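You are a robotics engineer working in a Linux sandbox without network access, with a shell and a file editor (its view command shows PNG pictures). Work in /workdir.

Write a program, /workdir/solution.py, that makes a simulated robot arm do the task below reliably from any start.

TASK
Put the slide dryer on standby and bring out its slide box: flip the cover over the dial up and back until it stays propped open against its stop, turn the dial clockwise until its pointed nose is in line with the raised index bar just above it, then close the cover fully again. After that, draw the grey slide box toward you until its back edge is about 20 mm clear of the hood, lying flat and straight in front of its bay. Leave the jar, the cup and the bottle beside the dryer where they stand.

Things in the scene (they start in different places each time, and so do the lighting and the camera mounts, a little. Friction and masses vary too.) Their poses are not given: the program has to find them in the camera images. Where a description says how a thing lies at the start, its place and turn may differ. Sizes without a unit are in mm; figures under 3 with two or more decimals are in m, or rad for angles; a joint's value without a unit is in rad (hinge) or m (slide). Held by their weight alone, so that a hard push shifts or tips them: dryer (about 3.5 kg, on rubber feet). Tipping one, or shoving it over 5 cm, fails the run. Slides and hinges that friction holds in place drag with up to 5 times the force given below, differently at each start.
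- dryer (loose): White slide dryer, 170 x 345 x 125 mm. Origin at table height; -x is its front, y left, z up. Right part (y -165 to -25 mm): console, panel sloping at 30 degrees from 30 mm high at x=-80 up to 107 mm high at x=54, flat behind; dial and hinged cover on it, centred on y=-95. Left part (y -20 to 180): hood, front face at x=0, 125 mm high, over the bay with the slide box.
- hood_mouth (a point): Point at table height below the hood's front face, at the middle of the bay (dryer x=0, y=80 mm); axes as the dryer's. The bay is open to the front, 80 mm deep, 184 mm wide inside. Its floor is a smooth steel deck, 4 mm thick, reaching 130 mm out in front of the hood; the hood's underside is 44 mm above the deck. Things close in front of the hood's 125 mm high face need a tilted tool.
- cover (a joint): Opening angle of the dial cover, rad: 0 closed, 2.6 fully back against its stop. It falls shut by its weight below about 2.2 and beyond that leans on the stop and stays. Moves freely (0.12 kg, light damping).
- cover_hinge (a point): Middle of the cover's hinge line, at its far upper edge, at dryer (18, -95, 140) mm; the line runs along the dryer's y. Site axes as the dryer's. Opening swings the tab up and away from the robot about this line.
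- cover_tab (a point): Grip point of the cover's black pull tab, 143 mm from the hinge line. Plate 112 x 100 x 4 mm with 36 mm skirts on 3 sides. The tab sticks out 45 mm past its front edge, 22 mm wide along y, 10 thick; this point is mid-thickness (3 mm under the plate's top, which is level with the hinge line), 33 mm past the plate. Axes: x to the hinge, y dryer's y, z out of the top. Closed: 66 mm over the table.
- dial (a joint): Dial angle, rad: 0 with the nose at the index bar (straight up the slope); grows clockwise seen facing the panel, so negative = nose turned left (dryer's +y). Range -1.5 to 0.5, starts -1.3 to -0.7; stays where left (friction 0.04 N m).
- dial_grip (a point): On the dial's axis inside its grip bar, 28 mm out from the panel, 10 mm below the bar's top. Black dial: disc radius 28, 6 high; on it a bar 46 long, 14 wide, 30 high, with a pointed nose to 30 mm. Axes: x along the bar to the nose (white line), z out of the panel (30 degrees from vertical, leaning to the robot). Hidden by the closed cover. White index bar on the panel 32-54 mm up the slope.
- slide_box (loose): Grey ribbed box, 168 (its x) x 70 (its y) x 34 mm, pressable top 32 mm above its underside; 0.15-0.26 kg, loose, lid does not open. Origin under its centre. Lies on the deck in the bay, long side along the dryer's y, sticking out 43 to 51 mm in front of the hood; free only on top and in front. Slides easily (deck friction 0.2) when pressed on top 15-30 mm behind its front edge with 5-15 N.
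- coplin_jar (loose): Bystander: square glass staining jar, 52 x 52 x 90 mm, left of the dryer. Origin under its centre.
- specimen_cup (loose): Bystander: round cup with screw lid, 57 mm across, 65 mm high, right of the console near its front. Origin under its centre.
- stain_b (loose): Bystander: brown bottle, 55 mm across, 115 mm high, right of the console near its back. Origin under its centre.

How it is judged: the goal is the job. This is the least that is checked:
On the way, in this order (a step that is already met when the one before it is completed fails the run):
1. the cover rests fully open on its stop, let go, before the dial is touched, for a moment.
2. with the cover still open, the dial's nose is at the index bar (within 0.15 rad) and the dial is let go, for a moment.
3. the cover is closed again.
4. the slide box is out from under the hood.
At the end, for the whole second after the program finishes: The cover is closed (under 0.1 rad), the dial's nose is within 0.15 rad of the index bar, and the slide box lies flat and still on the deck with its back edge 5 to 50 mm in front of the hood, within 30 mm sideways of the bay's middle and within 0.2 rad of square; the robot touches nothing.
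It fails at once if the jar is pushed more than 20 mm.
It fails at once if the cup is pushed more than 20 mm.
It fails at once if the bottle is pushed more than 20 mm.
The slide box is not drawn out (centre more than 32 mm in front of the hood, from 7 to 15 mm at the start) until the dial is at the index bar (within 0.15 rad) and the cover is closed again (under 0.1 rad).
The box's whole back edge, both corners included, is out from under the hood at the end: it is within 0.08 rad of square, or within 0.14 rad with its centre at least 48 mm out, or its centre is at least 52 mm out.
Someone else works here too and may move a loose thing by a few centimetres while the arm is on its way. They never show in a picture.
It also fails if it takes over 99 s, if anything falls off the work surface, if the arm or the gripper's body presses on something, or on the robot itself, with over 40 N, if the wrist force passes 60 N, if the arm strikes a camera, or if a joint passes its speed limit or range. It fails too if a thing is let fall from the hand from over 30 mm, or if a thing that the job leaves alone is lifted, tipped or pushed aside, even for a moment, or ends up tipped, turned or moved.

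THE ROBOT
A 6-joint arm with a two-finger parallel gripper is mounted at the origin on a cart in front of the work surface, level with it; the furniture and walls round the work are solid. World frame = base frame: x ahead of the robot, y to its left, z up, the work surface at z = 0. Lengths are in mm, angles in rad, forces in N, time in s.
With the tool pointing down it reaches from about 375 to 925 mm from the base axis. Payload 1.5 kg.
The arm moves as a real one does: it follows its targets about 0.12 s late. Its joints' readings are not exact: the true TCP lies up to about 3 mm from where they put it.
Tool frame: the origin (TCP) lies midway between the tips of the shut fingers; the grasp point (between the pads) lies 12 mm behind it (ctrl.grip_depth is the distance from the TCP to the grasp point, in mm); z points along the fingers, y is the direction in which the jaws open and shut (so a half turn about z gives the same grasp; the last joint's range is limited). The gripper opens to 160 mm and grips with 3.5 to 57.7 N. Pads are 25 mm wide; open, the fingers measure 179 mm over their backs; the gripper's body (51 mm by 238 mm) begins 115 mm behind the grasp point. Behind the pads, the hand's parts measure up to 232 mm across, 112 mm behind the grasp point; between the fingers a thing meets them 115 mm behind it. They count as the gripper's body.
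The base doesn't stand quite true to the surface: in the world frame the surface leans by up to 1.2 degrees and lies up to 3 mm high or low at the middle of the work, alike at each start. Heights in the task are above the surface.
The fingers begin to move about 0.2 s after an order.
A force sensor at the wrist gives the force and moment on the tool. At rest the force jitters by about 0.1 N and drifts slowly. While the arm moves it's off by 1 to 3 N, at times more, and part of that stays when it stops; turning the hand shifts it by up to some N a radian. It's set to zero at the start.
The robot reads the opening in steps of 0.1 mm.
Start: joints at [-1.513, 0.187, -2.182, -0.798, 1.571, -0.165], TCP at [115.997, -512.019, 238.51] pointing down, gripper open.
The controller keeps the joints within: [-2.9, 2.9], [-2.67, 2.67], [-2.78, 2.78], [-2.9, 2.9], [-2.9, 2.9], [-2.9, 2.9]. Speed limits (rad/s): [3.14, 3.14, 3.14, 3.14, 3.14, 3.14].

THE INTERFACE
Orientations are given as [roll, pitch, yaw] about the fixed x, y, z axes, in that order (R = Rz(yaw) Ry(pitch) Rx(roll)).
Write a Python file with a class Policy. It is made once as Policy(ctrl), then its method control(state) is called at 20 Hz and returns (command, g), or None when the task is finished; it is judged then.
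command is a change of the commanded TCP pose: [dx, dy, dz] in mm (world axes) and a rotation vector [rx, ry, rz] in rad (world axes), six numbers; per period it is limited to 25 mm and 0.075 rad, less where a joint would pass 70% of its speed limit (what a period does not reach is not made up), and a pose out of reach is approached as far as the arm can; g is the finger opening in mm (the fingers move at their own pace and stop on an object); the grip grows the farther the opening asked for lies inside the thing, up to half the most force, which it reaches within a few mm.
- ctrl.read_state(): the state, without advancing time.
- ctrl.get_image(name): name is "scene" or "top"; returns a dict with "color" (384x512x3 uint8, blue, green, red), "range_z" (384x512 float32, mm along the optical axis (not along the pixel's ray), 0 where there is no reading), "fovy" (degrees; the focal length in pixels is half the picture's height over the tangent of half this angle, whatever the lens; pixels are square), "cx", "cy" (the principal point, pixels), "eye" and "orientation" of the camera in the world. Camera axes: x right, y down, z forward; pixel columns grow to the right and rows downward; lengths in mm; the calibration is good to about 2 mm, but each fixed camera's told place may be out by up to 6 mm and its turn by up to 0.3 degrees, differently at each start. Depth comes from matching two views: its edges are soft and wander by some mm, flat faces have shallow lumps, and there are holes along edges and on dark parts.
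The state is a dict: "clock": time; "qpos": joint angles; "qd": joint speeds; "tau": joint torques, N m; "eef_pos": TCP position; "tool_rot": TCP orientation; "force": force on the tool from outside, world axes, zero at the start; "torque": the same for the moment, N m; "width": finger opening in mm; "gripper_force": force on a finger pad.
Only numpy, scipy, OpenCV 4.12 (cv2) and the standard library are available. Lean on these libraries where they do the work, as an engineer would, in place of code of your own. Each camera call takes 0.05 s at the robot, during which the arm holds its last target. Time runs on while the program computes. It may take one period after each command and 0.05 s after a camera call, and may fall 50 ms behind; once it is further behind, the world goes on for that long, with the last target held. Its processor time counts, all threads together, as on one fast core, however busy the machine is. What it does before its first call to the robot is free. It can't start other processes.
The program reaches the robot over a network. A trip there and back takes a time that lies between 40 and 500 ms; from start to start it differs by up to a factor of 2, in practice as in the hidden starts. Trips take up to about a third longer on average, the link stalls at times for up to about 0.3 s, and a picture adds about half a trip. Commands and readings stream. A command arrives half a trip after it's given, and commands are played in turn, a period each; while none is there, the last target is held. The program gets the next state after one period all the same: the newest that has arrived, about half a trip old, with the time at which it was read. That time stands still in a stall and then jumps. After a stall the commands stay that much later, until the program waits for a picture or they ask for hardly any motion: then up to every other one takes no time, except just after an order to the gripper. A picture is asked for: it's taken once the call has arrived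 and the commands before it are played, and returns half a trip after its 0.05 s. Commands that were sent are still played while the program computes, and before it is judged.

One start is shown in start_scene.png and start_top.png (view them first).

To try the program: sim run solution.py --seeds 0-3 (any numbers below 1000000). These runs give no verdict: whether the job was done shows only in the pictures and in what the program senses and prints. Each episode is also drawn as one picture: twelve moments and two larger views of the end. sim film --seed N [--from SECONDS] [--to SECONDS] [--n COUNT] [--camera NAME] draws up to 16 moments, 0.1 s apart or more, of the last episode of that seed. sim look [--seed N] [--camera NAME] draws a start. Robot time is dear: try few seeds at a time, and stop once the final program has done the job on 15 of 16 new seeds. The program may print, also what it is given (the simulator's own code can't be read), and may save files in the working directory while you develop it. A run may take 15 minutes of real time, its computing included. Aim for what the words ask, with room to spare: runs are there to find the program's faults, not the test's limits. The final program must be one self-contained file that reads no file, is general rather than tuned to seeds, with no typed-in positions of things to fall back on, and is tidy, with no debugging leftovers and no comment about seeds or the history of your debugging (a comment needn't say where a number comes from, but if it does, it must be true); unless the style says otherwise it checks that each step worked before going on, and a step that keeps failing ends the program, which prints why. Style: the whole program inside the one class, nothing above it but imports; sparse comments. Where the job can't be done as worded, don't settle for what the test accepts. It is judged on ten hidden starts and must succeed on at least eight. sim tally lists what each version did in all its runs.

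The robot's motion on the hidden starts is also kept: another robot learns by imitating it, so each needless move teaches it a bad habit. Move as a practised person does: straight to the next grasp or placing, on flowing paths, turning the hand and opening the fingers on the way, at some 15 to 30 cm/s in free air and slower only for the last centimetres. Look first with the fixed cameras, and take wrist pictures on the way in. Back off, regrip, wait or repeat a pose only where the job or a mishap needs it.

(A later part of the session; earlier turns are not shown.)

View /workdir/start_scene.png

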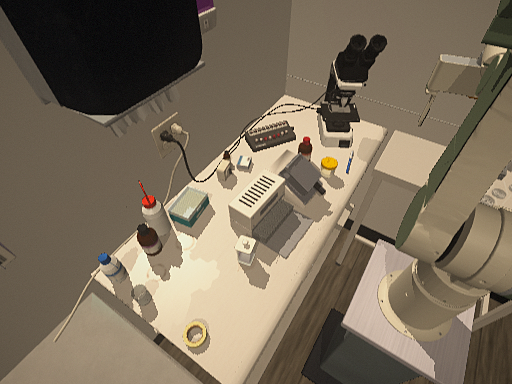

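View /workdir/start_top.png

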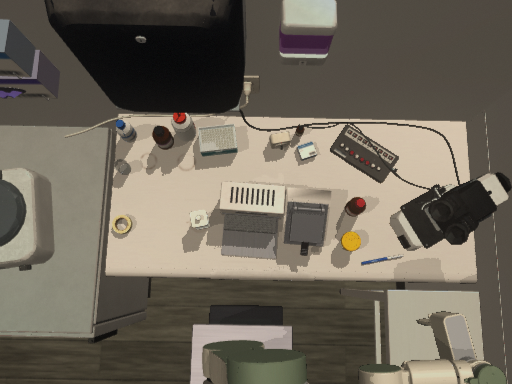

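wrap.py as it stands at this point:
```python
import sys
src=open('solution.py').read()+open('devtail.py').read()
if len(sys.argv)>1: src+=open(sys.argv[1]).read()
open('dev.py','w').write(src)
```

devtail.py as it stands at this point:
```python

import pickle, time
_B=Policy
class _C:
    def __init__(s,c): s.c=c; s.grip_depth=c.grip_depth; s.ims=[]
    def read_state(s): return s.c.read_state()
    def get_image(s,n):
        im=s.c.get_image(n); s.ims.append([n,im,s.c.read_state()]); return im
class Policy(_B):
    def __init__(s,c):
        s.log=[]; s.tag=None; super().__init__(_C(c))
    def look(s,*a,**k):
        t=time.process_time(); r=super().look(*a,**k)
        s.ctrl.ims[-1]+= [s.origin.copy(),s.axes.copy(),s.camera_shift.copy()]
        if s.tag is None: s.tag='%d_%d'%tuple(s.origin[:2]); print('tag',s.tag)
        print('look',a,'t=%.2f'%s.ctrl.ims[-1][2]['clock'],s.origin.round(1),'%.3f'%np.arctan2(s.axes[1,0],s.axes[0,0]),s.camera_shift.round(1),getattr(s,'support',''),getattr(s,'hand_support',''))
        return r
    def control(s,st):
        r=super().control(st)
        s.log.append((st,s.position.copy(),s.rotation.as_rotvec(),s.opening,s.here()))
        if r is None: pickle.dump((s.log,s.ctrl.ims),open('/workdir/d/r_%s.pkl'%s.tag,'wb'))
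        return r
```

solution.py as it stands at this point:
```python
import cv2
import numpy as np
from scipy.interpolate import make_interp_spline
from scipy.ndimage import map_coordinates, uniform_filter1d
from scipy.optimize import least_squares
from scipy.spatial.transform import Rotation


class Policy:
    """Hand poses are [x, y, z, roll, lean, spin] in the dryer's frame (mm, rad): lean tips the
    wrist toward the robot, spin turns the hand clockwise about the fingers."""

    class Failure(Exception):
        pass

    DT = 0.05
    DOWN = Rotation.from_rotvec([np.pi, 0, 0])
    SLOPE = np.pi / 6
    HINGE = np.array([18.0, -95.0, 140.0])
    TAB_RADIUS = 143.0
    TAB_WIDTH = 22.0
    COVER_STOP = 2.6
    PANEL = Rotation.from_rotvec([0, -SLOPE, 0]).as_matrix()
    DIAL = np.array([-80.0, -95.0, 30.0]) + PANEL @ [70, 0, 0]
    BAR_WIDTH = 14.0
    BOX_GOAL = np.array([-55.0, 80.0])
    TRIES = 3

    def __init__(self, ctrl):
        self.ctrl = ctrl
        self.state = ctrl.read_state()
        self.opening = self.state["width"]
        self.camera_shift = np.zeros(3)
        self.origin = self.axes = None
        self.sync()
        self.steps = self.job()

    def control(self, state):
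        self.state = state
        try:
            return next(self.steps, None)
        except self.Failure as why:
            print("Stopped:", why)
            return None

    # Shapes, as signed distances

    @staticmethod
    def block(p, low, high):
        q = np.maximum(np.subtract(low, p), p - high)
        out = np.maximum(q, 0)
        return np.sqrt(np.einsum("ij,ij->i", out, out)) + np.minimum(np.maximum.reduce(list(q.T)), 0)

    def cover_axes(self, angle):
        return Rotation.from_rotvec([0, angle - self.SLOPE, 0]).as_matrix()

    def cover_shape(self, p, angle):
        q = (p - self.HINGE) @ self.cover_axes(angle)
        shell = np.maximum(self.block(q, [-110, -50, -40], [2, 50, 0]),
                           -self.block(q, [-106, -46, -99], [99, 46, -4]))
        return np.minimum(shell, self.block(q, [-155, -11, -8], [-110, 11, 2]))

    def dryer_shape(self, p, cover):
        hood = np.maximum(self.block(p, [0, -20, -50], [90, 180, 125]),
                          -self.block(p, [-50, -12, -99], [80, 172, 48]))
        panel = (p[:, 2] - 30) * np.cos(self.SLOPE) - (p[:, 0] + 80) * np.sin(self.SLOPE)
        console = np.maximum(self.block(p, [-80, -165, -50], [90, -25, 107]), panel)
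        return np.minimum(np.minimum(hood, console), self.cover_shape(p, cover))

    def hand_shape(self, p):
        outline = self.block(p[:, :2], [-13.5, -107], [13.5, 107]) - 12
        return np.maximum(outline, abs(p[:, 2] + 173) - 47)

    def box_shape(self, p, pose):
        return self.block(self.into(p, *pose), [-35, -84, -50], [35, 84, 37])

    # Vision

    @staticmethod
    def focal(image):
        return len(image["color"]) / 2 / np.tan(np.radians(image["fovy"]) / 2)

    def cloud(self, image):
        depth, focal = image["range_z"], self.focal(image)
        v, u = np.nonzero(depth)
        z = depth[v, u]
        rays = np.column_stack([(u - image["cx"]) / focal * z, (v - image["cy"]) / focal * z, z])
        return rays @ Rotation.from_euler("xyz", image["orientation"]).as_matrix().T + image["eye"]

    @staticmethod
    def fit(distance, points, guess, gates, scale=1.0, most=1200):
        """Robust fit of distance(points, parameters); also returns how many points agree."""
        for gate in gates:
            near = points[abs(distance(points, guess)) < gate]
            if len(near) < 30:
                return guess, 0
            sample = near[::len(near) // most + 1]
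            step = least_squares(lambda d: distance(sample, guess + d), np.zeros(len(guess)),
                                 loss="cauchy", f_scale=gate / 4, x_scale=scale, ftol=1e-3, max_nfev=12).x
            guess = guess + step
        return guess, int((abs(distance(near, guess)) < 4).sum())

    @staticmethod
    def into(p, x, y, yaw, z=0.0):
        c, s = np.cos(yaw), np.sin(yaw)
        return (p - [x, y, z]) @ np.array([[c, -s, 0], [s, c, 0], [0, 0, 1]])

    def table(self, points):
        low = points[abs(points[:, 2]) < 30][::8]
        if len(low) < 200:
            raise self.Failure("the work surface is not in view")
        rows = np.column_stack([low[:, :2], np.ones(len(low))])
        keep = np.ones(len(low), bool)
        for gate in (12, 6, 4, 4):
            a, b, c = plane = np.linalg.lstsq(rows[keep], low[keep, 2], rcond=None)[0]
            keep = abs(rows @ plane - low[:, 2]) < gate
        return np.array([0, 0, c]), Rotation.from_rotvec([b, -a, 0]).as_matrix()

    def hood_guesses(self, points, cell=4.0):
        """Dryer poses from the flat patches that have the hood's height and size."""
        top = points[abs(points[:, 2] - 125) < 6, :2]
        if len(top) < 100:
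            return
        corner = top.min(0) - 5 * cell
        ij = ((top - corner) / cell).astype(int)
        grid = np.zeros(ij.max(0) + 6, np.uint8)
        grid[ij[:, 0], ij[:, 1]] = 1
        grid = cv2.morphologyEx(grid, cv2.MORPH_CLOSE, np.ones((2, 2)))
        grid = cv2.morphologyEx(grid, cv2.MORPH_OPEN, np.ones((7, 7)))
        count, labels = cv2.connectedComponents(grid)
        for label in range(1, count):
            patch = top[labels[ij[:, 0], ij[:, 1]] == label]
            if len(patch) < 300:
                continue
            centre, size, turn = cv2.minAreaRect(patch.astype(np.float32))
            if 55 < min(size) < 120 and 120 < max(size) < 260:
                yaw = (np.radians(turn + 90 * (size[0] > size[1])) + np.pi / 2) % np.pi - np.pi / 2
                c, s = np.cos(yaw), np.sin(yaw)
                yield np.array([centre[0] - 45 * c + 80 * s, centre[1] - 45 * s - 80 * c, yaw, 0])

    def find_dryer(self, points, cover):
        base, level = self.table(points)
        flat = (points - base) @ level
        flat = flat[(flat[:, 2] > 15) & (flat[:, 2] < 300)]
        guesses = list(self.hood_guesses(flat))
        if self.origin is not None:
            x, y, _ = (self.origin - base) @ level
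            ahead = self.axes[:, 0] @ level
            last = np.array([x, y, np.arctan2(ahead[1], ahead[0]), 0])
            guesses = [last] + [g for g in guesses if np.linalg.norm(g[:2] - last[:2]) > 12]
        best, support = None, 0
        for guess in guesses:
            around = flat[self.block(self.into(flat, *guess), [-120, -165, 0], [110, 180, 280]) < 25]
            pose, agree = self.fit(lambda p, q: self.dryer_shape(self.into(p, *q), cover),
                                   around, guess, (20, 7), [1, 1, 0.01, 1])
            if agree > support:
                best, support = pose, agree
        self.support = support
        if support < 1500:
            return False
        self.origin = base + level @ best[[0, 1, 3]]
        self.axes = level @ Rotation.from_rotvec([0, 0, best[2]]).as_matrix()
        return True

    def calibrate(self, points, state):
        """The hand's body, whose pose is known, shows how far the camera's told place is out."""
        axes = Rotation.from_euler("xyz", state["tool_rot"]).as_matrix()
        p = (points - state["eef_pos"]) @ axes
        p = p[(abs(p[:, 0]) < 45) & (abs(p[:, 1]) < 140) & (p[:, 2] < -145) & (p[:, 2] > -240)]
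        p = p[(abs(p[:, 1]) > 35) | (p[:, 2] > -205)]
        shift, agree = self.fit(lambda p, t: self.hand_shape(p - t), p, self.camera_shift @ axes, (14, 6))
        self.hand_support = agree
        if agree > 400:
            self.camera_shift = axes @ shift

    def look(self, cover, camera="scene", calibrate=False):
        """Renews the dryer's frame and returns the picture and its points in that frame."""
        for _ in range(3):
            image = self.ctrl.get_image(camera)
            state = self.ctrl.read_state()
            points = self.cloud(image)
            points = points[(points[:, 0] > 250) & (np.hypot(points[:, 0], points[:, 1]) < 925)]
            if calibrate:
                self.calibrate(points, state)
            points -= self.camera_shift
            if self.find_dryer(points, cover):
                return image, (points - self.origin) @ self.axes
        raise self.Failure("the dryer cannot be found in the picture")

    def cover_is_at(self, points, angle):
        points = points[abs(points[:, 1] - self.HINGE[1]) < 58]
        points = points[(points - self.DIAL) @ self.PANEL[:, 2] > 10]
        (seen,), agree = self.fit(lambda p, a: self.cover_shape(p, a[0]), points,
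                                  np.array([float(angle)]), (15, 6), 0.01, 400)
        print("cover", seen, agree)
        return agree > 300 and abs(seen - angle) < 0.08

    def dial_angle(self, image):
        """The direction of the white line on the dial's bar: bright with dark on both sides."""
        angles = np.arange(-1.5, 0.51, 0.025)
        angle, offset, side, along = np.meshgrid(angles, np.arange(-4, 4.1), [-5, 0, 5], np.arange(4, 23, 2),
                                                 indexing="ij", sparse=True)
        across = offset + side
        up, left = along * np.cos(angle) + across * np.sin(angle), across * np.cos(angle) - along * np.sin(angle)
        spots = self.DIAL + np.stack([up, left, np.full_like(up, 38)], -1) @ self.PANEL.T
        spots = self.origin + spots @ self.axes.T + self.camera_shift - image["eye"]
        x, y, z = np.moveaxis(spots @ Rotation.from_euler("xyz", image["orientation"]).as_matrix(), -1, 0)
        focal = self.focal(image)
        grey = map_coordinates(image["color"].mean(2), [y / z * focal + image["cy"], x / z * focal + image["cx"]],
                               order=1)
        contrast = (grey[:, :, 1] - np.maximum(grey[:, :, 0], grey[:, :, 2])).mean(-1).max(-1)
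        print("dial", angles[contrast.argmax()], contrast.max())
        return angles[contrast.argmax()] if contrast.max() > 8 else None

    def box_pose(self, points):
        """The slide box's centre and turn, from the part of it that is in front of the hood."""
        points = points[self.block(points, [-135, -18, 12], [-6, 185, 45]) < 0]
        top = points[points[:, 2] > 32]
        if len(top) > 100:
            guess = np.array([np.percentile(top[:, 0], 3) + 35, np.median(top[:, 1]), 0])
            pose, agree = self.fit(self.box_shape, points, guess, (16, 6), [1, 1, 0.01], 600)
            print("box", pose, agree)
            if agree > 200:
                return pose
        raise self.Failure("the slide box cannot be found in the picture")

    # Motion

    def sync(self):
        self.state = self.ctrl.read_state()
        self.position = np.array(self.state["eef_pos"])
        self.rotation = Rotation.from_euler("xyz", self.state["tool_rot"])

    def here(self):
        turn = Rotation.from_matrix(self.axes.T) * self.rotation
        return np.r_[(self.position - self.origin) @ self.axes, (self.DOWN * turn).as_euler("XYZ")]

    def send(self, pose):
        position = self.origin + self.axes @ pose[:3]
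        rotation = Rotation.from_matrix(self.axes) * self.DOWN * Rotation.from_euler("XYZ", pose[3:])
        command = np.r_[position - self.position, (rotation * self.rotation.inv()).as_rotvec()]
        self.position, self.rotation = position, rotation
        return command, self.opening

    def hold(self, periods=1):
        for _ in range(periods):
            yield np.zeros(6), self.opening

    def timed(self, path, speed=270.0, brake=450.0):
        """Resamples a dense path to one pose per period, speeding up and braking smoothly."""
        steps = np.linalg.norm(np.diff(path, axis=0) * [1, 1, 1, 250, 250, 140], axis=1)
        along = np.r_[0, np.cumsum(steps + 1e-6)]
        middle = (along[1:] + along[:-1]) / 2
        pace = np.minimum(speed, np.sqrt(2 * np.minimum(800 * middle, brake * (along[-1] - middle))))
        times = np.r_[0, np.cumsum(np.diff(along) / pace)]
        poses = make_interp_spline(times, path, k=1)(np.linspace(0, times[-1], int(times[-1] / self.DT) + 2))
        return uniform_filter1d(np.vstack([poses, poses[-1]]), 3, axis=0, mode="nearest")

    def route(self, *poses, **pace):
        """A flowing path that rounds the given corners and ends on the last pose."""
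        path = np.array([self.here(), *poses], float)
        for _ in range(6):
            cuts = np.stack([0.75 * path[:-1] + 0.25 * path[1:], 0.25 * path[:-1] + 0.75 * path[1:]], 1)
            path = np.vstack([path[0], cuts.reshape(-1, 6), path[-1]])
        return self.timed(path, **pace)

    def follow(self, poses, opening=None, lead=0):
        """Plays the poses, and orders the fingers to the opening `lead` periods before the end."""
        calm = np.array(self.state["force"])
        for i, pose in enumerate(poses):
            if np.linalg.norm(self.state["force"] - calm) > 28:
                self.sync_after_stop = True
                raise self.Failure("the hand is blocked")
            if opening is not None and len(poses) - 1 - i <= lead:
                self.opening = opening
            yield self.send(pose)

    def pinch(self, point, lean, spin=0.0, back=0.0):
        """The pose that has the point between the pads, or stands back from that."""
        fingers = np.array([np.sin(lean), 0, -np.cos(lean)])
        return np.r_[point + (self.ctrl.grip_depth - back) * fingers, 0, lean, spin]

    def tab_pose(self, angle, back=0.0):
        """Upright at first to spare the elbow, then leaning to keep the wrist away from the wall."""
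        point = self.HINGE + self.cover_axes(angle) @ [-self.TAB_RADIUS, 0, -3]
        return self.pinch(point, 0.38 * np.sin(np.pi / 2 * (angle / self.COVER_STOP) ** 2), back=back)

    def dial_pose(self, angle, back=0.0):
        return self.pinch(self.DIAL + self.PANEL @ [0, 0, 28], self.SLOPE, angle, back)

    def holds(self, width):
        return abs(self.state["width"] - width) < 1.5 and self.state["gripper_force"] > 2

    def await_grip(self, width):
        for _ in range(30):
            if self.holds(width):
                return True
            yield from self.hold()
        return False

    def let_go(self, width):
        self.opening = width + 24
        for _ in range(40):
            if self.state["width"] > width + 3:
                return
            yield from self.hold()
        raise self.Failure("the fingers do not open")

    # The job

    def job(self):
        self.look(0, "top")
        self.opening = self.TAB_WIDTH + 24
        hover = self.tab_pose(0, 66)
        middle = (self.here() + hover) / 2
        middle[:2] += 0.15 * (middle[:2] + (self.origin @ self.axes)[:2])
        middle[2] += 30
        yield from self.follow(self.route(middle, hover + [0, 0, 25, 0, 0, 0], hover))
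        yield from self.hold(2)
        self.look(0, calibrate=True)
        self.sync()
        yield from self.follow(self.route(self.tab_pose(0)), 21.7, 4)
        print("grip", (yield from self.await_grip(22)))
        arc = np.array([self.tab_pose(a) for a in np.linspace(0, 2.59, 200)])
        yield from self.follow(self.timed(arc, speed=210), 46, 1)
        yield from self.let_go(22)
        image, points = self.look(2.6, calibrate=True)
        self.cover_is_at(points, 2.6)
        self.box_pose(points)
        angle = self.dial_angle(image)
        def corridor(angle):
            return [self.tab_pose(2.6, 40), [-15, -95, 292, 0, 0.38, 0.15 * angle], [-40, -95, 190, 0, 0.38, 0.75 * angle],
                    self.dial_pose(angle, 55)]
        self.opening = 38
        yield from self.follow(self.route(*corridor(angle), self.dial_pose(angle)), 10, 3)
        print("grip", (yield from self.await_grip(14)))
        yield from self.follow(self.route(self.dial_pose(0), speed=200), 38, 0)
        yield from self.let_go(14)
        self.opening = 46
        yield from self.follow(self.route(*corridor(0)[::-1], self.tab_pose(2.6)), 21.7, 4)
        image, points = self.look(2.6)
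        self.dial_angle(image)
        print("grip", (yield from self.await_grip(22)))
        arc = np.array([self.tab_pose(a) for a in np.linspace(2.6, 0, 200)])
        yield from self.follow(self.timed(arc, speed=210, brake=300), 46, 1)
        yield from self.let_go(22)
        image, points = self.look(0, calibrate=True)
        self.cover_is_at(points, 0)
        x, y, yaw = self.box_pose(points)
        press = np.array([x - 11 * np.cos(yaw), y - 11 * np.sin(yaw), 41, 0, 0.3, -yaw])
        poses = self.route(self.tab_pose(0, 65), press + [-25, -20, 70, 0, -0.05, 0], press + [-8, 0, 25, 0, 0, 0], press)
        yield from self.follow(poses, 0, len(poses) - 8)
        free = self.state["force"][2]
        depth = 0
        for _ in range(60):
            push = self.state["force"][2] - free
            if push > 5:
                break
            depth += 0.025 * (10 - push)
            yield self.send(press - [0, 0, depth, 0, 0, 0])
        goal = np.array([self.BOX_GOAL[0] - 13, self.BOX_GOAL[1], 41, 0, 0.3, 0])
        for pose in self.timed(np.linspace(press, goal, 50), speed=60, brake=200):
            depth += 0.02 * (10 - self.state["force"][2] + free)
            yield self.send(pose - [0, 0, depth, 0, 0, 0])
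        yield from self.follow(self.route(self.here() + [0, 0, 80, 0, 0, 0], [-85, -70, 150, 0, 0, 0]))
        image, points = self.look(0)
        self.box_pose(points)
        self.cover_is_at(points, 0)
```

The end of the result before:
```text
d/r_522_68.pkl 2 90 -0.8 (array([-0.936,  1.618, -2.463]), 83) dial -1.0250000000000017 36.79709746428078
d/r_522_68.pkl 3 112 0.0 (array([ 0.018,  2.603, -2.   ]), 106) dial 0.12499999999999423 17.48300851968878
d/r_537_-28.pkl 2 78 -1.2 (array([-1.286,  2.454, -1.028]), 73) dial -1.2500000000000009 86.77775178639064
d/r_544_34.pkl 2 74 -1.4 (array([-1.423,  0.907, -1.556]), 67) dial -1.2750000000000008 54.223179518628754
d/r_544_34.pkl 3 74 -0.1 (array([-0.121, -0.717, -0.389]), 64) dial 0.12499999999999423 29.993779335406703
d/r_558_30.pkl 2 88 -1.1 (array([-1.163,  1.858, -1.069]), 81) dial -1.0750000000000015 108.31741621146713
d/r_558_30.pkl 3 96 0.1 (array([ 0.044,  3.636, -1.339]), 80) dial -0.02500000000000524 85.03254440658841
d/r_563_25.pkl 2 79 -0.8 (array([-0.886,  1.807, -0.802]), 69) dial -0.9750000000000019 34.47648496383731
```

```bash
cd /workdir; cat > solution.py <<'E'
import cv2
import numpy as np
from scipy.interpolate import make_interp_spline
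from scipy.ndimage import map_coordinates, uniform_filter1d
from scipy.optimize import least_squares
from scipy.spatial.transform import Rotation


class Policy:
    """Opens the dryer's cover, sets the dial, closes the cover and draws out the slide box.

    Hand poses are [x, y, z, roll, lean, spin] in the dryer's frame (mm, rad): lean tips the
    wrist toward the robot, spin turns the hand clockwise about the fingers.
    """

    class Failure(Exception):
        pass

    PERIOD = 0.05
    TRIES = 3
    DOWN = Rotation.from_rotvec([np.pi, 0, 0])

    SLOPE = np.pi / 6
    PANEL = Rotation.from_rotvec([0, -SLOPE, 0]).as_matrix()
    DIAL = np.array([-80.0, -95.0, 30.0]) + PANEL @ [70, 0, 0]
    HINGE = np.array([18.0, -95.0, 140.0])
    CLOSED, OPEN = 0.0, 2.6
    BOX_GOAL = np.array([-55.0, 80.0, 0.0])

    # The tab is held so lightly that it pivots between the pads.
    TAB_WIDTH, TAB_GRIP, TAB_CLEAR = 22.0, 21.75, 46.0
    BAR_WIDTH, BAR_GRIP, BAR_CLEAR = 14.0, 11.0, 40.0
    PRESS = 9.0

    def __init__(self, ctrl):
        self.ctrl = ctrl
        self.state = ctrl.read_state()
        self.position, self.rotation = self.measured_pose(self.state)
        self.opening = self.TAB_CLEAR
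        self.origin = self.axes = None
        self.camera_shift = np.zeros(3)
        self.steps = self.job()

    def control(self, state):
        self.state = state
        try:
            return next(self.steps, None)
        except self.Failure as why:
            print("Stopped:", why)
            return None

    # The job

    def job(self):
        self.look(self.CLOSED, "top")
        hover = self.tab_pose(self.CLOSED, 66)
        sweep = (self.here() + hover) / 2
        sweep[:2] += 0.15 * (sweep[:2] + (self.origin @ self.axes)[:2])
        sweep[2] += 30
        yield from self.reach_tab(self.CLOSED, sweep, hover + [0, 0, 25, 0, 0, 0])
        image, _ = yield from self.swing_cover(self.CLOSED, self.OPEN)
        yield from self.set_dial(image)
        _, points = yield from self.swing_cover(self.OPEN, self.CLOSED)
        yield from self.draw_box(points)
        print("Done.")

    def reach_tab(self, angle, *via):
        """Looks again from just above the tab, in case the dryer has moved, then closes on it."""
        yield from self.travel(*via, self.tab_pose(angle, 66))
        yield from self.hold(2)
        self.look(angle, at_rest=True)
        yield from self.follow(self.route(self.tab_pose(angle, 50), self.tab_pose(angle)), self.TAB_GRIP, 4)

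    def swing_cover(self, start, end):
        """Begins with the fingers closing on the tab; returns the view of the cover at the end."""
        for attempt in range(self.TRIES):
            if attempt:
                yield from self.reach_tab(start, *way_back)
            if not (yield from self.await_grip(self.TAB_WIDTH, self.TAB_GRIP)):
                yield from self.let_go(self.TAB_WIDTH, self.TAB_CLEAR)
                way_back = []
                continue
            arc = np.array([self.tab_pose(angle) for angle in np.linspace(start, end, 80)])
            if not (yield from self.follow(self.timed(arc, speed=210, brake=350), self.TAB_CLEAR, 1)):
                raise self.Failure("the cover is blocked")
            yield from self.let_go(self.TAB_WIDTH, self.TAB_CLEAR)
            image, points = self.look(end, at_rest=True)
            if self.cover_is_at(points, end):
                return image, points
            way_back = [self.tab_pose(end, 70), [-90, self.HINGE[1], 320, 0, 0.1, 0]]
        raise self.Failure("the cover does not " + ("open" if end == self.OPEN else "close"))

    def set_dial(self, image):
        """Goes from the open cover's tab to the dial and back; ends with the fingers closing on the tab."""
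        seen = self.dial_angle(image)
        for _ in range(self.TRIES):
            angle = -1.0 if seen is None else seen
            self.opening = self.BAR_CLEAR
            way_in = self.route(*self.corridor(angle), self.dial_pose(angle))
            turned = ((yield from self.follow(way_in, self.BAR_GRIP, 3))
                      and (yield from self.await_grip(self.BAR_WIDTH, self.BAR_GRIP))
                      and (yield from self.follow(self.route(self.dial_pose(0), speed=200)))
                      and self.holds(self.BAR_WIDTH))
            yield from self.let_go(self.BAR_WIDTH, self.TAB_CLEAR)
            way_out = self.route(*self.corridor(self.here()[5])[::-1], self.tab_pose(self.OPEN))
            yield from self.follow(way_out, self.TAB_GRIP if turned else None, 4)
            image, points = self.look(self.OPEN)
            if not self.cover_is_at(points, self.OPEN):
                raise self.Failure("the cover did not stay open")
            # Jaws seated on the bar set the angle; the picture is only good enough to catch a gross miss.
            seen = self.dial_angle(image)
            if turned and (seen is None or abs(seen) < 0.3):
                return
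            yield from self.let_go(self.TAB_WIDTH, self.TAB_CLEAR)
        raise self.Failure("the dial does not turn to the index bar")

    def draw_box(self, points):
        box = self.box_pose(points)
        via = [self.tab_pose(self.CLOSED, 65)]
        for _ in range(self.TRIES):
            press = self.press_pose(box)
            way_in = self.route(*via, press + [-25, -20, 70, 0, -0.05, 0], press + [-8, 0, 25, 0, 0, 0], press)
            if (yield from self.follow(way_in, 0.0, len(way_in) - 8)):
                # The loaded arm stops a little short, so it aims beyond the goal.
                yield from self.drag(press, self.press_pose(self.BOX_GOAL - [3, 0, 0]))
            yield from self.travel(self.here() + [0, 0, 80, 0, 0, 0], [-75, -60, 140, 0, 0.1, 0])
            _, points = self.look(self.CLOSED)
            if not self.cover_is_at(points, self.CLOSED):
                raise self.Failure("the cover did not stay closed")
            box, via = self.box_pose(points), []
            if np.all(abs(box - self.BOX_GOAL) < [7, 15, 0.07]):
                return
        raise self.Failure("the slide box does not come out straight")

    def drag(self, start, goal):
        """Presses down on the box and keeps the force steady while sliding it."""
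        free, sink = self.state["force"][2], np.zeros(6)
        while self.state["force"][2] - free < self.PRESS / 2:
            if sink[2] > 12:
                return
            sink[2] += 0.025 * (self.PRESS - self.state["force"][2] + free)
            yield self.send(start - sink)
        for pose in self.timed(np.linspace(start, goal, 40), speed=60, brake=150):
            sink[2] += 0.015 * (self.PRESS - self.state["force"][2] + free)
            yield self.send(pose - sink)

    # Hand poses

    def pinch(self, point, lean, spin, back):
        """The pose with the point between the pads, drawn back along the fingers by `back`."""
        fingers = np.array([np.sin(lean), 0, -np.cos(lean)])
        return np.r_[point + (self.ctrl.grip_depth - back) * fingers, 0, lean, spin]

    def tab_pose(self, angle, back=0.0):
        """Upright at first to spare the elbow, then leaning to keep the wrist away from the wall."""
        point = self.HINGE + self.cover_axes(angle) @ [-143, 0, -3]
        return self.pinch(point, 0.36 * np.sin(np.pi / 2 * (angle / self.OPEN) ** 2), 0, back)

    def dial_pose(self, angle, back=0.0):
        return self.pinch(self.DIAL + self.PANEL @ [0, 0, 28], self.SLOPE, angle, back)

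    def corridor(self, spin):
        """The corners of the way from the open cover's tab, round its skirt, down to the dial."""
        y = self.HINGE[1]
        return [self.tab_pose(self.OPEN, 36), [-5, y, 288, 0, 0.3, 0.15 * spin],
                [-18, y, 185, 0, 0.3, 0.8 * spin], self.dial_pose(spin, 42)]

    @staticmethod
    def press_pose(box):
        x, y, yaw = box
        return np.array([min(x - 12 * np.cos(yaw), -17), y - 12 * np.sin(yaw), 41, 0, 0.3, -yaw])

    # Motion

    @staticmethod
    def measured_pose(state):
        return np.array(state["eef_pos"]), Rotation.from_euler("xyz", state["tool_rot"])

    def here(self):
        turn = self.DOWN * Rotation.from_matrix(self.axes.T) * self.rotation
        return np.r_[(self.position - self.origin) @ self.axes, turn.as_euler("XYZ")]

    def send(self, pose):
        position = self.origin + self.axes @ pose[:3]
        rotation = Rotation.from_matrix(self.axes) * self.DOWN * Rotation.from_euler("XYZ", pose[3:])
        command = np.r_[position - self.position, (rotation * self.rotation.inv()).as_rotvec()]
        self.position, self.rotation = position, rotation
        return command, self.opening

    def hold(self, periods=1):
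        for _ in range(periods):
            yield np.zeros(6), self.opening

    def arm_angles(self, path):
        """Base, shoulder, elbow and first wrist angle along a path, up to sign and offset."""
        shoulder_height, offset, upper, fore, wrist, hand = 339.6, 86.3, 420.5, 333.9, 206.5, 275.2
        fingers = (self.DOWN * Rotation.from_euler("XYZ", path[:, 3:])).apply([0, 0, 1]) @ self.axes.T
        x, y, z = (self.origin + path[:, :3] @ self.axes.T - hand * fingers).T
        out = np.sqrt(x ** 2 + y ** 2 - offset ** 2)
        base = np.arctan2(y, x) - np.arctan2(offset, out)
        pitch = np.arctan2(fingers[:, 0] * np.cos(base) + fingers[:, 1] * np.sin(base), -fingers[:, 2])
        out, up = out - wrist * np.cos(pitch), z - shoulder_height - wrist * np.sin(pitch)
        elbow = np.arccos(np.clip((out ** 2 + up ** 2 - upper ** 2 - fore ** 2) / (2 * upper * fore), -1, 1))
        shoulder = np.arctan2(out, up) - np.arctan2(fore * np.sin(elbow), upper + fore * np.cos(elbow))
        return np.column_stack([base, shoulder, elbow, shoulder + elbow + pitch])

    def timed(self, path, speed=270.0, brake=450.0, joint_speed=1.7):
        """Resamples a dense path to one pose per period, speeding up and braking smoothly."""
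        steps = np.maximum(np.linalg.norm(np.diff(path, axis=0) * [1, 1, 1, 230, 230, 150], axis=1),
                           abs(np.diff(self.arm_angles(path), axis=0)).max(1) * speed / joint_speed) + 1e-6
        middle = np.cumsum(steps) - steps / 2
        pace = np.minimum(speed, np.sqrt(2 * np.minimum(800 * middle, brake * (steps.sum() - middle))))
        times = np.r_[0, np.cumsum(steps / pace)]
        poses = make_interp_spline(times, path, k=1)(np.linspace(0, times[-1], int(times[-1] / self.PERIOD) + 2))
        return uniform_filter1d(np.vstack([poses, poses[-1]]), 3, axis=0, mode="nearest")

    def route(self, *poses, **pace):
        """A flowing path from here that rounds the given corners and ends on the last pose."""
        path = np.array([self.here(), *poses], float)
        for _ in range(6):
            cuts = np.stack([0.75 * path[:-1] + 0.25 * path[1:], 0.25 * path[:-1] + 0.75 * path[1:]], 1)
            path = np.vstack([path[0], cuts.reshape(-1, 6), path[-1]])
        return self.timed(path, **pace)

    def follow(self, poses, opening=None, lead=0):
        """Plays the poses, ordering the opening `lead` periods before the end; False on a bump."""
        allowed = max(25.0, np.linalg.norm(self.state["force"]) + 10)
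        for i, pose in enumerate(poses):
            if np.linalg.norm(self.state["force"]) > allowed:
                return False
            if opening is not None and i >= len(poses) - 1 - lead:
                self.opening = opening
            yield self.send(pose)
        return True

    def travel(self, *poses):
        if not (yield from self.follow(self.route(*poses))):
            raise self.Failure("something is in the hand's way")

    def holds(self, width):
        return abs(self.state["width"] - width) < 1.2 and self.state["gripper_force"] > 2

    def await_grip(self, width, grip):
        for _ in range(30):
            if self.opening != grip:
                break
            if self.holds(width):
                return True
            yield from self.hold()
        return False

    def let_go(self, width, opening):
        self.opening = opening
        for _ in range(50):
            if self.state["width"] > width + 2 and self.state["gripper_force"] < 1:
                return
            yield from self.hold()
        raise self.Failure("the fingers do not come free")

    # Shapes, as signed distances

    @staticmethod
    def block(p, low, high):
        q = np.maximum(np.subtract(low, p), p - high)
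        out = np.maximum(q, 0)
        return np.sqrt(np.einsum("ij,ij->i", out, out)) + np.minimum(np.maximum.reduce(list(q.T)), 0)

    @staticmethod
    def into(p, x, y, yaw, z=0.0):
        c, s = np.cos(yaw), np.sin(yaw)
        return (p - [x, y, z]) @ np.array([[c, -s, 0], [s, c, 0], [0, 0, 1]])

    def cover_axes(self, angle):
        return Rotation.from_rotvec([0, angle - self.SLOPE, 0]).as_matrix()

    def cover_shape(self, p, angle):
        q = (p - self.HINGE) @ self.cover_axes(angle)
        shell = np.maximum(self.block(q, [-110, -50, -40], [2, 50, 0]),
                           -self.block(q, [-106, -46, -99], [99, 46, -4]))
        return np.minimum(shell, self.block(q, [-155, -11, -8], [-110, 11, 2]))

    def dryer_shape(self, p, cover):
        hood = np.maximum(self.block(p, [0, -20, -50], [90, 180, 125]),
                          -self.block(p, [-50, -12, -99], [80, 172, 48]))
        console = np.maximum(self.block(p, [-80, -165, -50], [90, -25, 107]), (p - self.DIAL) @ self.PANEL[:, 2])
        return np.minimum(np.minimum(hood, console), self.cover_shape(p, cover))

    def box_shape(self, p, pose):
        return self.block(self.into(p, *pose), [-35, -84, -50], [35, 84, 37])

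    def hand_shape(self, p):
        outline = self.block(p[:, :2], [-13.5, -107], [13.5, 107]) - 12
        return np.maximum(outline, abs(p[:, 2] + 173) - 47)

    # Vision

    def look(self, cover, camera="scene", at_rest=False):
        """Renews the dryer's frame; returns the picture and its points in that frame."""
        for _ in range(self.TRIES):
            image = self.ctrl.get_image(camera)
            position, rotation = self.measured_pose(self.ctrl.read_state())
            points = self.cloud(image)
            if at_rest:
                self.calibrate(points, position, rotation.as_matrix())
                if np.linalg.norm(position - self.position) > 4:
                    self.position, self.rotation = position, rotation
            points -= self.camera_shift
            if self.find_dryer(points, cover):
                return image, (points - self.origin) @ self.axes
        raise self.Failure("the dryer cannot be found in the picture")

    @staticmethod
    def focal(image):
        return len(image["color"]) / 2 / np.tan(np.radians(image["fovy"]) / 2)

    def cloud(self, image):
        """The picture's points that are in front of the robot and within its reach."""
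        v, u = np.nonzero(image["range_z"])
        z, focal = image["range_z"][v, u], self.focal(image)
        points = np.column_stack([(u - image["cx"]) / focal * z, (v - image["cy"]) / focal * z, z])
        points = points @ Rotation.from_euler("xyz", image["orientation"]).as_matrix().T + image["eye"]
        return points[(points[:, 0] > 250) & (points[:, 2] > -30) & (np.hypot(points[:, 0], points[:, 1]) < 925)]

    @staticmethod
    def fit(distance, points, guess, gates, scale=1.0, most=1200):
        """Robust fit of distance(points, parameters); also returns how many points agree."""
        for gate in gates:
            near = points[abs(distance(points, guess)) < gate]
            if len(near) < 30:
                return guess, 0
            sample = near[::len(near) // most + 1]
            guess = guess + least_squares(lambda step: distance(sample, guess + step), np.zeros(len(guess)),
                                          loss="cauchy", f_scale=gate / 4, x_scale=scale, ftol=1e-3, max_nfev=12).x
        return guess, int((abs(distance(near, guess)) < 4).sum())

    def calibrate(self, points, position, axes):
        """The hand's body, whose pose is known, shows how far the camera's told place is out."""
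        p = (points - position) @ axes
        p = p[(abs(p[:, 0]) < 45) & (abs(p[:, 1]) < 140) & (p[:, 2] < -145) & (p[:, 2] > -240)]
        p = p[(abs(p[:, 1]) > 35) | (p[:, 2] > -205)]
        shift, agree = self.fit(lambda p, t: self.hand_shape(p - t), p, self.camera_shift @ axes, (14, 6))
        if agree > 400:
            self.camera_shift = axes @ shift

    def table(self, points):
        low = points[points[:, 2] < 30][::8]
        rows = np.column_stack([low[:, :2], np.ones(len(low))])
        keep = np.ones(len(low), bool)
        for gate in (12, 6, 4, 4):
            plane = np.linalg.lstsq(rows[keep], low[keep, 2], rcond=None)[0]
            keep = abs(rows @ plane - low[:, 2]) < gate
        return np.array([0, 0, plane[2]]), Rotation.from_rotvec([plane[1], -plane[0], 0]).as_matrix()

    @staticmethod
    def hood_guesses(points, cell=4.0):
        """Dryer poses from the flat patches that have the hood's height and size."""
        top = points[abs(points[:, 2] - 125) < 6, :2]
        if len(top) < 300:
            return
        ij = ((top - top.min(0)) / cell).astype(int) + 5
        grid = np.zeros(ij.max(0) + 6, np.uint8)
        grid[ij[:, 0], ij[:, 1]] = 1
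        grid = cv2.morphologyEx(grid, cv2.MORPH_CLOSE, np.ones((3, 3)))
        grid = cv2.morphologyEx(grid, cv2.MORPH_OPEN, np.ones((9, 9)))
        count, labels = cv2.connectedComponents(grid)
        for label in range(1, count):
            patch = top[labels[ij[:, 0], ij[:, 1]] == label]
            if len(patch) < 300:
                continue
            centre, size, turn = cv2.minAreaRect(patch.astype(np.float32))
            if 55 < min(size) < 120 and 120 < max(size) < 260:
                yaw = (np.radians(turn + 90 * (size[0] > size[1])) + np.pi / 2) % np.pi - np.pi / 2
                c, s = np.cos(yaw), np.sin(yaw)
                yield np.array([centre[0] - 45 * c + 80 * s, centre[1] - 45 * s - 80 * c, yaw, 0])

    def find_dryer(self, points, cover):
        base, level = self.table(points)
        flat = (points - base) @ level
        flat = flat[(flat[:, 2] > 15) & (flat[:, 2] < 300)]
        guesses = list(self.hood_guesses(flat))
        if self.origin is not None:
            x, y, _ = (self.origin - base) @ level
            ahead = self.axes[:, 0] @ level
            last = np.array([x, y, np.arctan2(ahead[1], ahead[0]), 0])
            guesses = [last] + [guess for guess in guesses if np.linalg.norm(guess[:2] - last[:2]) > 12]
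        best, support = None, 0
        for guess in guesses:
            around = flat[self.block(self.into(flat, *guess), [-120, -165, 0], [110, 180, 280]) < 25]
            pose, agree = self.fit(lambda p, q: self.dryer_shape(self.into(p, *q), cover),
                                   around, guess, (30, 14, 7), [1, 1, 0.01, 1])
            if agree > support:
                best, support = pose, agree
        if support < 1500:
            return False
        self.origin = base + level @ best[[0, 1, 3]]
        self.axes = level @ Rotation.from_rotvec([0, 0, best[2]]).as_matrix()
        return True

    def cover_is_at(self, points, angle):
        """Whether enough points lie on the half of the cover that is away from the hinge."""
        p = points - self.HINGE
        outer = points[(abs(p[:, 1]) < 54) & (abs(np.hypot(p[:, 0], p[:, 2]) - 88) < 28)]
        outer = outer[(outer - self.DIAL) @ self.PANEL[:, 2] > 12]
        return (abs(self.cover_shape(outer, angle)) < 4).sum() > 70

    def dial_angle(self, image):
        """The direction of the white line on the dial's bar, or None if it does not stand out."""
        angles = np.arange(-1.5, 0.51, 0.025)
        angle, offset, side, along = np.meshgrid(angles, np.arange(-4, 4.1), [-5, 0, 5], np.arange(7, 28, 2),
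                                                 indexing="ij", sparse=True)
        up = along * np.cos(angle) + (offset + side) * np.sin(angle)
        left = (offset + side) * np.cos(angle) - along * np.sin(angle)
        spots = self.DIAL + np.stack([up, left, np.full_like(up, 38)], -1) @ self.PANEL.T
        spots = self.origin + spots @ self.axes.T + self.camera_shift - image["eye"]
        x, y, z = np.moveaxis(spots @ Rotation.from_euler("xyz", image["orientation"]).as_matrix(), -1, 0)
        pixels = [y / z * self.focal(image) + image["cy"], x / z * self.focal(image) + image["cx"]]
        grey = map_coordinates(image["color"].mean(2), pixels, order=1)
        contrast = (grey[:, :, 1] - np.maximum(grey[:, :, 0], grey[:, :, 2])).mean(-1).max(-1)
        return angles[contrast.argmax()] if contrast.max() > 8 else None

    def box_pose(self, points):
        """The slide box's centre and turn, from the part of it that is in front of the hood."""
        points = points[self.block(points, [-135, -18, 12], [-6, 185, 45]) < 0]
        top = points[points[:, 2] > 32]
        if len(top) > 100:
            guess = np.array([np.percentile(top[:, 0], 3) + 35, np.median(top[:, 1]), 0])
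            pose, agree = self.fit(self.box_shape, points, guess, (16, 6), [1, 1, 0.01], 600)
            if agree > 200:
                return pose
        raise self.Failure("the slide box cannot be found in the picture")
E
cat > b2.py <<'E'
import pickle,numpy as np,glob,time
from scipy.spatial.transform import Rotation as Ro
from solution import Policy
np.set_printoptions(suppress=True,precision=3,linewidth=200)
s=Policy.__new__(Policy)
class C: grip_depth=11.5
s.ctrl=C
def cnt(points,angle):
    p = points - s.HINGE
    outer = points[(abs(p[:, 1]) < 54) & (abs(np.hypot(p[:, 0], p[:, 2]) - 88) < 28)]
    outer = outer[(outer - s.DIAL) @ s.PANEL[:, 2] > 12]
    return int((abs(s.cover_shape(outer, angle)) < 4).sum())
rng=np.random.default_rng(0)
for f in sorted(glob.glob('d/r_*')):
    log,ims=pickle.load(open(f,'rb'))
    for k in range(len(ims)):
        if len(ims[k])<4: continue
        s.origin,s.axes,s.camera_shift=o,A,_=ims[k][3:]
        P=s.cloud(ims[k][1])-s.camera_shift; p=(P-s.origin)@s.axes
        c=cnt(p,0),cnt(p,2.6); cov=2.6*(c[1]>c[0])
        da=s.dial_angle(ims[k][1]) if cov else ''
        a=rng.uniform(0,6.3); s.origin=o+[45*np.cos(a),45*np.sin(a),0]; s.axes=A@Ro.from_rotvec([0,0,rng.uniform(-.15,.15)]).as_matrix()
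        t=time.time(); ok=s.find_dryer(P,cov); t=time.time()-t
        print(f,k,c,da,ok,s.origin-o,'%.3f'%t)
def put(p): s.send(np.array(p,float))
s.opening=0;s.position=np.zeros(3);s.rotation=Ro.identity()
for x in (480,495,510,530,620):
  for y,yaw in((-40,.2),(-40,-.2),(90,0)):
    s.origin=np.array([x,y,0.]); s.axes=Ro.from_rotvec([0,0,yaw]).as_matrix(); R=[]
    def ev(p): R.append('%.2f/%.1fs'%(s.arm_angles(p)[:,2].max(),len(p)*.05)); put(p[-1])
    put(s.tab_pose(0,66)); ev(s.route(s.tab_pose(0)))
    ev(s.timed(np.array([s.tab_pose(a) for a in np.linspace(0,2.6,80)]),210,350))
    ev(s.route(*s.corridor(-1.2),s.dial_pose(-1.2))); put(s.tab_pose(0))
    press=s.press_pose([-11,80,0]); ev(s.route(s.tab_pose(0,65), press + [-25, -20, 70, 0, -0.05, 0], press + [-8, 0, 25, 0, 0, 0], press))
    ev(s.route(s.press_pose([-58,80,0]))); ev(s.route(s.here() + [0, 0, 80, 0, 0, 0], [-75, -60, 140, 0, 0.1, 0]))
    print(x,y,yaw,R)
E
OMP_NUM_THREADS=1 python b2.py
```

```text
d/r_522_68.pkl 0 (466, 0)  True [ 0.187 -1.261 -0.009] 0.103
d/r_522_68.pkl 1 (224, 0)  True [-0.333 -0.069  0.018] 0.101
d/r_522_68.pkl 2 (5, 475) -1.0750000000000015 True [ 0.314 -0.051  0.061] 0.112
d/r_522_68.pkl 3 (5, 476) 0.0749999999999944 True [0.331 0.14  0.116] 0.111
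d/r_522_68.pkl 4 (70, 0)  True [-0.012 -0.126 -0.014] 0.109
d/r_522_68.pkl 5 (230, 0)  True [-0.011 -0.053  0.022] 0.092
d/r_537_-28.pkl 0 (463, 0)  True [0.437 1.566 0.361] 0.116
d/r_537_-28.pkl 1 (339, 1)  True [-0.148  0.076 -0.02 ] 0.086
d/r_537_-28.pkl 2 (1, 462) -1.2500000000000009 True [-0.048 -0.02  -0.036] 0.098
d/r_537_-28.pkl 6 (7, 174) -1.2750000000000008 True [ 0.319  0.123 -0.028] 0.113
d/r_544_34.pkl 0 (403, 0)  True [ 0.22  -0.874  0.023] 0.113
d/r_544_34.pkl 1 (312, 0)  True [-0.236 -0.042 -0.028] 0.099
d/r_544_34.pkl 2 (2, 453) -1.3000000000000007 True [-0.171  0.028 -0.136] 0.093
d/r_544_34.pkl 3 (0, 447) 0.12499999999999423 True [-0.016 -0.109 -0.115] 0.083
d/r_544_34.pkl 4 (68, 0)  True [-0.041  0.126  0.175] 0.094
d/r_544_34.pkl 5 (259, 0)  True [ 0.081  0.03  -0.089] 0.079
d/r_558_30.pkl 0 (429, 0)  True [ 0.159 -0.008 -0.207] 0.105
d/r_558_30.pkl 1 (259, 0)  True [-0.427  0.417 -0.038] 0.097
d/r_558_30.pkl 2 (1, 458) -1.0750000000000015 True [-0.107  0.124  0.048] 0.124
d/r_558_30.pkl 3 (0, 457) 0.04999999999999449 True [ 0.179 -0.232  0.166] 0.096
d/r_558_30.pkl 4 (5, 0)  True [ 0.301  0.008 -0.083] 0.095
d/r_558_30.pkl 5 (310, 1)  True [0.02  0.153 0.059] 0.099
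d/r_563_25.pkl 0 (460, 0)  True [0.177 0.887 0.012] 0.110
d/r_563_25.pkl 1 (322, 0)  True [-0.154  0.006  0.035] 0.103
d/r_563_25.pkl 2 (1, 422) -0.9000000000000021 True [-0.111  0.031 -0.026] 0.095
d/r_563_25.pkl 6 (0, 419) -0.950000000000002 True [-0.383  0.169  0.101] 0.096
480 -40 0.2 ['2.63/0.8s', '2.67/2.3s', '2.75/2.2s', '2.83/1.7s', '2.85/0.8s', '2.95/1.7s']
480 -40 -0.2 ['2.78/0.9s', '2.84/2.3s', '2.89/2.5s', '2.79/1.7s', '2.73/0.7s', '2.84/1.4s']
480 90 0 ['2.78/0.9s', '2.84/2.3s', '2.89/2.5s', '2.78/1.7s', '2.69/0.7s', '2.80/1.4s']
495 -40 0.2 ['2.58/0.8s', '2.63/2.3s', '2.71/2.1s', '2.78/1.7s', '2.81/0.8s', '2.89/1.6s']
495 -40 -0.2 ['2.74/0.8s', '2.79/2.3s', '2.84/2.4s', '2.74/1.7s', '2.69/0.7s', '2.79/1.4s']
495 90 0 ['2.73/0.8s', '2.79/2.3s', '2.83/2.4s', '2.73/1.7s', '2.66/0.7s', '2.75/1.4s']
510 -40 0.2 ['2.54/0.8s', '2.59/2.3s', '2.66/2.1s', '2.73/1.7s', '2.77/0.7s', '2.84/1.5s']
510 -40 -0.2 ['2.69/0.8s', '2.75/2.3s', '2.79/2.3s', '2.70/1.7s', '2.65/0.7s', '2.74/1.4s']
510 90 0 ['2.69/0.8s', '2.74/2.3s', '2.79/2.3s', '2.69/1.7s', '2.62/0.7s', '2.70/1.4s']
530 -40 0.2 ['2.48/0.8s', '2.53/2.3s', '2.60/2.1s', '2.66/1.7s', '2.71/0.7s', '2.77/1.5s']
530 -40 -0.2 ['2.63/0.8s', '2.69/2.3s', '2.73/2.2s', '2.63/1.7s', '2.60/0.7s', '2.67/1.4s']
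530 90 0 ['2.62/0.8s', '2.68/2.3s', '2.72/2.2s', '2.62/1.7s', '2.57/0.7s', '2.64/1.4s']
620 -40 0.2 ['2.22/0.8s', '2.27/2.3s', '2.34/2.1s', '2.39/1.7s', '2.46/0.7s', '2.49/1.4s']
620 -40 -0.2 ['2.36/0.8s', '2.43/2.3s', '2.47/2.1s', '2.36/1.7s', '2.35/0.7s', '2.40/1.4s']
620 90 0 ['2.35/0.8s', '2.41/2.3s', '2.45/2.1s', '2.35/1.7s', '2.33/0.7s', '2.38/1.4s']
```

```bash
cd /workdir; cat > mk.py <<'E'
s=open('solution.py').read()
def R(a,b):
    global s
    assert s.count(a)==1,a
    s=s.replace(a,b)
R('''            if self.cover_is_at(points, end):
''','''            # The hand hides a closed cover, but the cover can only rest open or closed.
            if self.cover_is_at(points, self.OPEN) == (end == self.OPEN):
''')
R('''                return
            yield from self.let_go(self.TAB_WIDTH, self.TAB_CLEAR)
        raise self.Failure("the dial''','''                return
            yield from self.await_grip(self.TAB_WIDTH, self.TAB_GRIP)
            yield from self.let_go(self.TAB_WIDTH, self.TAB_CLEAR)
        raise self.Failure("the dial''')
R('''        for _ in range(30):
            if self.opening != grip:
                break
''','''        if self.opening != grip:
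            return False
        for _ in range(30):
''')
R("self.here() + [0, 0, 80, 0, 0, 0], [-75, -60, 140, 0, 0.1, 0]","self.here() + [0, 0, 80, 0, -0.15, 0], [-80, -70, 145, 0, 0, 0]")
R("41, 0, 0.3, -yaw","40.5, 0, 0.27, -yaw")
R('''    def timed(self''','''    def spare_elbow(self, path):
        """Leans the hand less in the middle of a path that would fold the elbow to its limit."""
        along = np.r_[0, np.cumsum(np.linalg.norm(np.diff(path, axis=0), axis=1) + 1e-6)]
        relief = np.outer(np.sin(np.pi * along / along[-1]), [0, 0, 0, 0, 0.04, 0])
        for _ in range(8):
            elbow = self.arm_angles(path)[:, 2]
            if elbow.max() < max(2.74, elbow[0] + 0.02, elbow[-1] + 0.02):
                break
            path = path - relief
        return path

    def timed(self''')
R('''smoothly."""
        steps''','''smoothly."""
        path = self.spare_elbow(path)
        steps''')
open('solution.py','w').write(s)
E
python mk.py; sed -i 's/self.here() + \[0, 0, 80.*$//; s/s.here() + \[0, 0, 80, 0, 0, 0\], \[-75, -60, 140, 0, 0.1, 0\]/s.here() + [0, 0, 80, 0, -.15, 0], [-80,-70,145,0,0,0]/' b2.py; OMP_NUM_THREADS=1 python b2.py | tail -15
cat >> devtail.py <<'E'
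    def dial_angle(s,im):
        r=super().dial_angle(im); print('  dial',r); return r
    def box_pose(s,p):
        r=super().box_pose(p); print('  box',r.round(3)); return r
    def cover_is_at(s,points,angle):
        p = points - s.HINGE
        outer = points[(abs(p[:, 1]) < 54) & (abs(np.hypot(p[:, 0], p[:, 2]) - 88) < 28)]
        outer = outer[(outer - s.DIAL) @ s.PANEL[:, 2] > 12]
        print('  cover',angle,(abs(s.cover_shape(outer, angle)) < 4).sum()); return super().cover_is_at(points,angle)
    def drag(s,a,b):
        n=len(s.log); f=s.state['force'][2]; yield from super().drag(a,b)
        F=np.array([l[0]['force'][2]-f for l in s.log[n:]]); print('  drag %.1fs Fz max %.1f last %.1f..%.1f'%(len(F)*.05,F.max(),F[-16:].min(),F[-16:].max()))
np.set_printoptions(suppress=True)
E
sed -i "s/^        if r is None: pickle/        if r is None: print('  q3',min(l[0]['qpos'][2] for l in s.log).round(2),'drift',(s.state['eef_pos']-s.position).round(1))\n&/" devtail.py
python wrap.py; sim run dev.py --seeds 4-7
```

```text
480 -40 0.2 ['2.63/0.8s', '2.67/2.3s', '2.74/2.3s', '2.74/2.1s', '2.85/0.8s', '2.86/1.9s']
480 -40 -0.2 ['2.78/0.9s', '2.79/2.4s', '2.86/2.9s', '2.78/1.7s', '2.73/0.7s', '2.74/1.7s']
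480 90 0 ['2.78/0.9s', '2.80/2.4s', '2.85/2.9s', '2.78/1.7s', '2.69/0.7s', '2.70/1.6s']
495 -40 0.2 ['2.58/0.8s', '2.63/2.3s', '2.71/2.1s', '2.73/1.8s', '2.80/0.8s', '2.82/1.8s']
495 -40 -0.2 ['2.74/0.8s', '2.75/2.4s', '2.81/2.8s', '2.74/1.7s', '2.69/0.7s', '2.70/1.6s']
495 90 0 ['2.73/0.8s', '2.75/2.4s', '2.80/2.9s', '2.73/1.7s', '2.65/0.7s', '2.66/1.5s']
510 -40 0.2 ['2.54/0.8s', '2.59/2.3s', '2.66/2.1s', '2.71/1.7s', '2.76/0.7s', '2.78/1.7s']
510 -40 -0.2 ['2.69/0.8s', '2.73/2.3s', '2.76/2.8s', '2.69/1.7s', '2.65/0.7s', '2.66/1.6s']
510 90 0 ['2.69/0.8s', '2.73/2.3s', '2.76/2.8s', '2.69/1.7s', '2.61/0.7s', '2.62/1.5s']
530 -40 0.2 ['2.48/0.8s', '2.53/2.3s', '2.60/2.1s', '2.65/1.7s', '2.70/0.7s', '2.72/1.6s']
530 -40 -0.2 ['2.63/0.8s', '2.69/2.3s', '2.73/2.2s', '2.63/1.7s', '2.59/0.7s', '2.60/1.5s']
530 90 0 ['2.62/0.8s', '2.68/2.3s', '2.72/2.2s', '2.62/1.7s', '2.56/0.7s', '2.57/1.5s']
620 -40 0.2 ['2.22/0.8s', '2.27/2.3s', '2.34/2.1s', '2.37/1.7s', '2.45/0.7s', '2.45/1.5s']
620 -40 -0.2 ['2.36/0.8s', '2.43/2.3s', '2.47/2.1s', '2.36/1.7s', '2.34/0.7s', '2.34/1.5s']
620 90 0 ['2.35/0.8s', '2.41/2.3s', '2.45/2.1s', '2.35/1.7s', '2.32/0.7s', '2.32/1.5s']
seed 4: ran (24.46 s, 0.28 s of it while the program computed)
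  peaks (forces smoothed over 0.04 s; joint_speed as a share of its limit): {'wrist_N': 14.11, 'joint_speed': 0.54}
  printed:
    tag 522_67
    look (0.0, 'top') t=0.15 [522.4  67.6  -6.9] -0.016 [0. 0. 0.]  
    look (0.0,) t=3.49 [525.6  67.7   2.1] 0.005 [ 1.1 -1.7  2.1]  
    look (2.6,) t=7.88 [525.   68.    1.8] -0.005 [ 0.9 -1.6  2.6]  
      cover 2.6 463
      dial -1.0750000000000015
    look (2.6,) t=14.40 [525.1  68.    1.6] -0.005 [ 0.9 -1.6  2.6]  
      cover 2.6 463
      dial 0.0749999999999944
    look (0.0,) t=17.50 [524.4  68.7   1.9] -0.000 [ 1.7 -2.7  2.4]  
      cover 2.6 0
      box [-5.394 79.049  0.019]
      drag 2.1s Fz max 9.2 last 5.1..9.2
    look (0.0,) t=23.03 [524.9  68.8   1.7] -0.000 [ 1.7 -2.7  2.4]  
      cover 0.0 233
      box [-60.261  80.168  -0.021]
    Done.
      q3 -2.74 drift [-3.9  8.6 -3.9]
seed 5: ran (23.4 s, 0.11 s of it while the program computed)
  peaks (forces smoothed over 0.04 s; joint_speed as a share of its limit): {'wrist_N': 15.82, 'joint_speed': 0.54}
  printed:
    tag 588_36
    look (0.0, 'top') t=0.12 [588.6  37.   -0.3] -0.081 [0. 0. 0.]  
    look (0.0,) t=3.51 [589.5  38.8   0. ] -0.067 [ 6.8 -2.8 -0.4]  
    look (2.6,) t=7.58 [588.8  39.2  -0.7] -0.075 [ 7.  -2.9  0.6]  
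      cover 2.6 456
      dial -1.0000000000000018
    look (2.6,) t=13.74 [589.2  39.7  -0.8] -0.075 [ 7.  -2.9  0.6]  
      cover 2.6 449
      dial -0.02500000000000524
    look (0.0,) t=16.84 [588.1  40.1  -0.6] -0.077 [ 7.5 -3.6  0.3]  
      cover 2.6 0
      box [-13.171  78.428  -0.008]
      drag 1.9s Fz max 8.2 last 3.4..8.1
    look (0.0,) t=21.99 [588.6  40.1  -0.9] -0.070 [ 7.5 -3.6  0.3]  
      cover 0.0 306
      box [-59.617  79.744   0.006]
    Done.
      q3 -2.55 drift [-1.8  8.2 -3. ]
seed 6: ran (24.44 s, 0.37 s of it while the program computed)
  peaks (forces smoothed over 0.04 s; joint_speed as a share of its limit): {'wrist_N': 15.21, 'joint_speed': 0.54}
  printed:
    tag 561_7
    look (0.0, 'top') t=0.15 [561.3   7.3   1. ] -0.047 [0. 0. 0.]  
    look (0.0,) t=3.52 [560.4  10.3   0.7] -0.041 [5.8 0.2 4.2]  
    look (2.6,) t=7.60 [560.8  10.7   0.4] -0.047 [4.7 0.2 4.6]  
      cover 2.6 432
      dial -0.925000000000002
    look (2.6,) t=14.03 [561.1  10.4   0.4] -0.046 [4.7 0.2 4.6]  
      cover 2.6 430
      dial 0.04999999999999449
    look (0.0,) t=17.33 [560.6  11.3   0.1] -0.044 [ 5.9 -0.4  4.6]  
      cover 2.6 0
      box [-6.187 81.047 -0.017]
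      drag 2.1s Fz max 9.5 last 5.3..9.5
    look (0.0,) t=23.02 [560.7  10.9   0.1] -0.040 [ 5.9 -0.4  4.6]  
      cover 0.0 272
      box [-58.29   80.307   0.012]
    Done.
      q3 -2.62 drift [-2.1 21.5 -5.6]
seed 7: ran (24.23 s, 0.25 s of it while the program computed)
  peaks (forces smoothed over 0.04 s; joint_speed as a share of its limit): {'wrist_N': 13.81, 'joint_speed': 0.54}
  printed:
    tag 548_89
    look (0.0, 'top') t=0.13 [549.   89.1   1.3] -0.092 [0. 0. 0.]  
    look (0.0,) t=3.56 [546.3  90.1   1.6] -0.096 [-1.3 -1.1 -4.1]  
    look (2.6,) t=7.57 [545.   91.2   0.2] -0.098 [-0.3 -2.2 -2.8]  
      cover 2.6 520
      dial -1.1750000000000012
    look (2.6,) t=14.60 [544.7  91.1  -0. ] -0.102 [-0.3 -2.2 -2.8]  
      cover 2.6 513
      dial 0.04999999999999449
    look (0.0,) t=17.57 [545.4  91.2   1.6] -0.101 [-0.9 -1.8 -4.3]  
      cover 2.6 0
      box [-11.735  81.745   0.02 ]
      drag 2.0s Fz max 8.5 last 2.8..8.5
    look (0.0,) t=22.88 [545.6  90.7   1.3] -0.097 [-0.9 -1.8 -4.3]  
      cover 0.0 334
      box [-58.965  80.322   0.009]
    Done.
      q3 -2.69 drift [-2.1  7.1 -2.7]
seed 4 drawn, picture: /workdir/pics/film_18_4.png
seed 5 drawn, picture: /workdir/pics/film_18_5.png
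seed 6 drawn, picture: /workdir/pics/film_18_6.png
seed 7 drawn, picture: /workdir/pics/film_18_7.png
4 run
```

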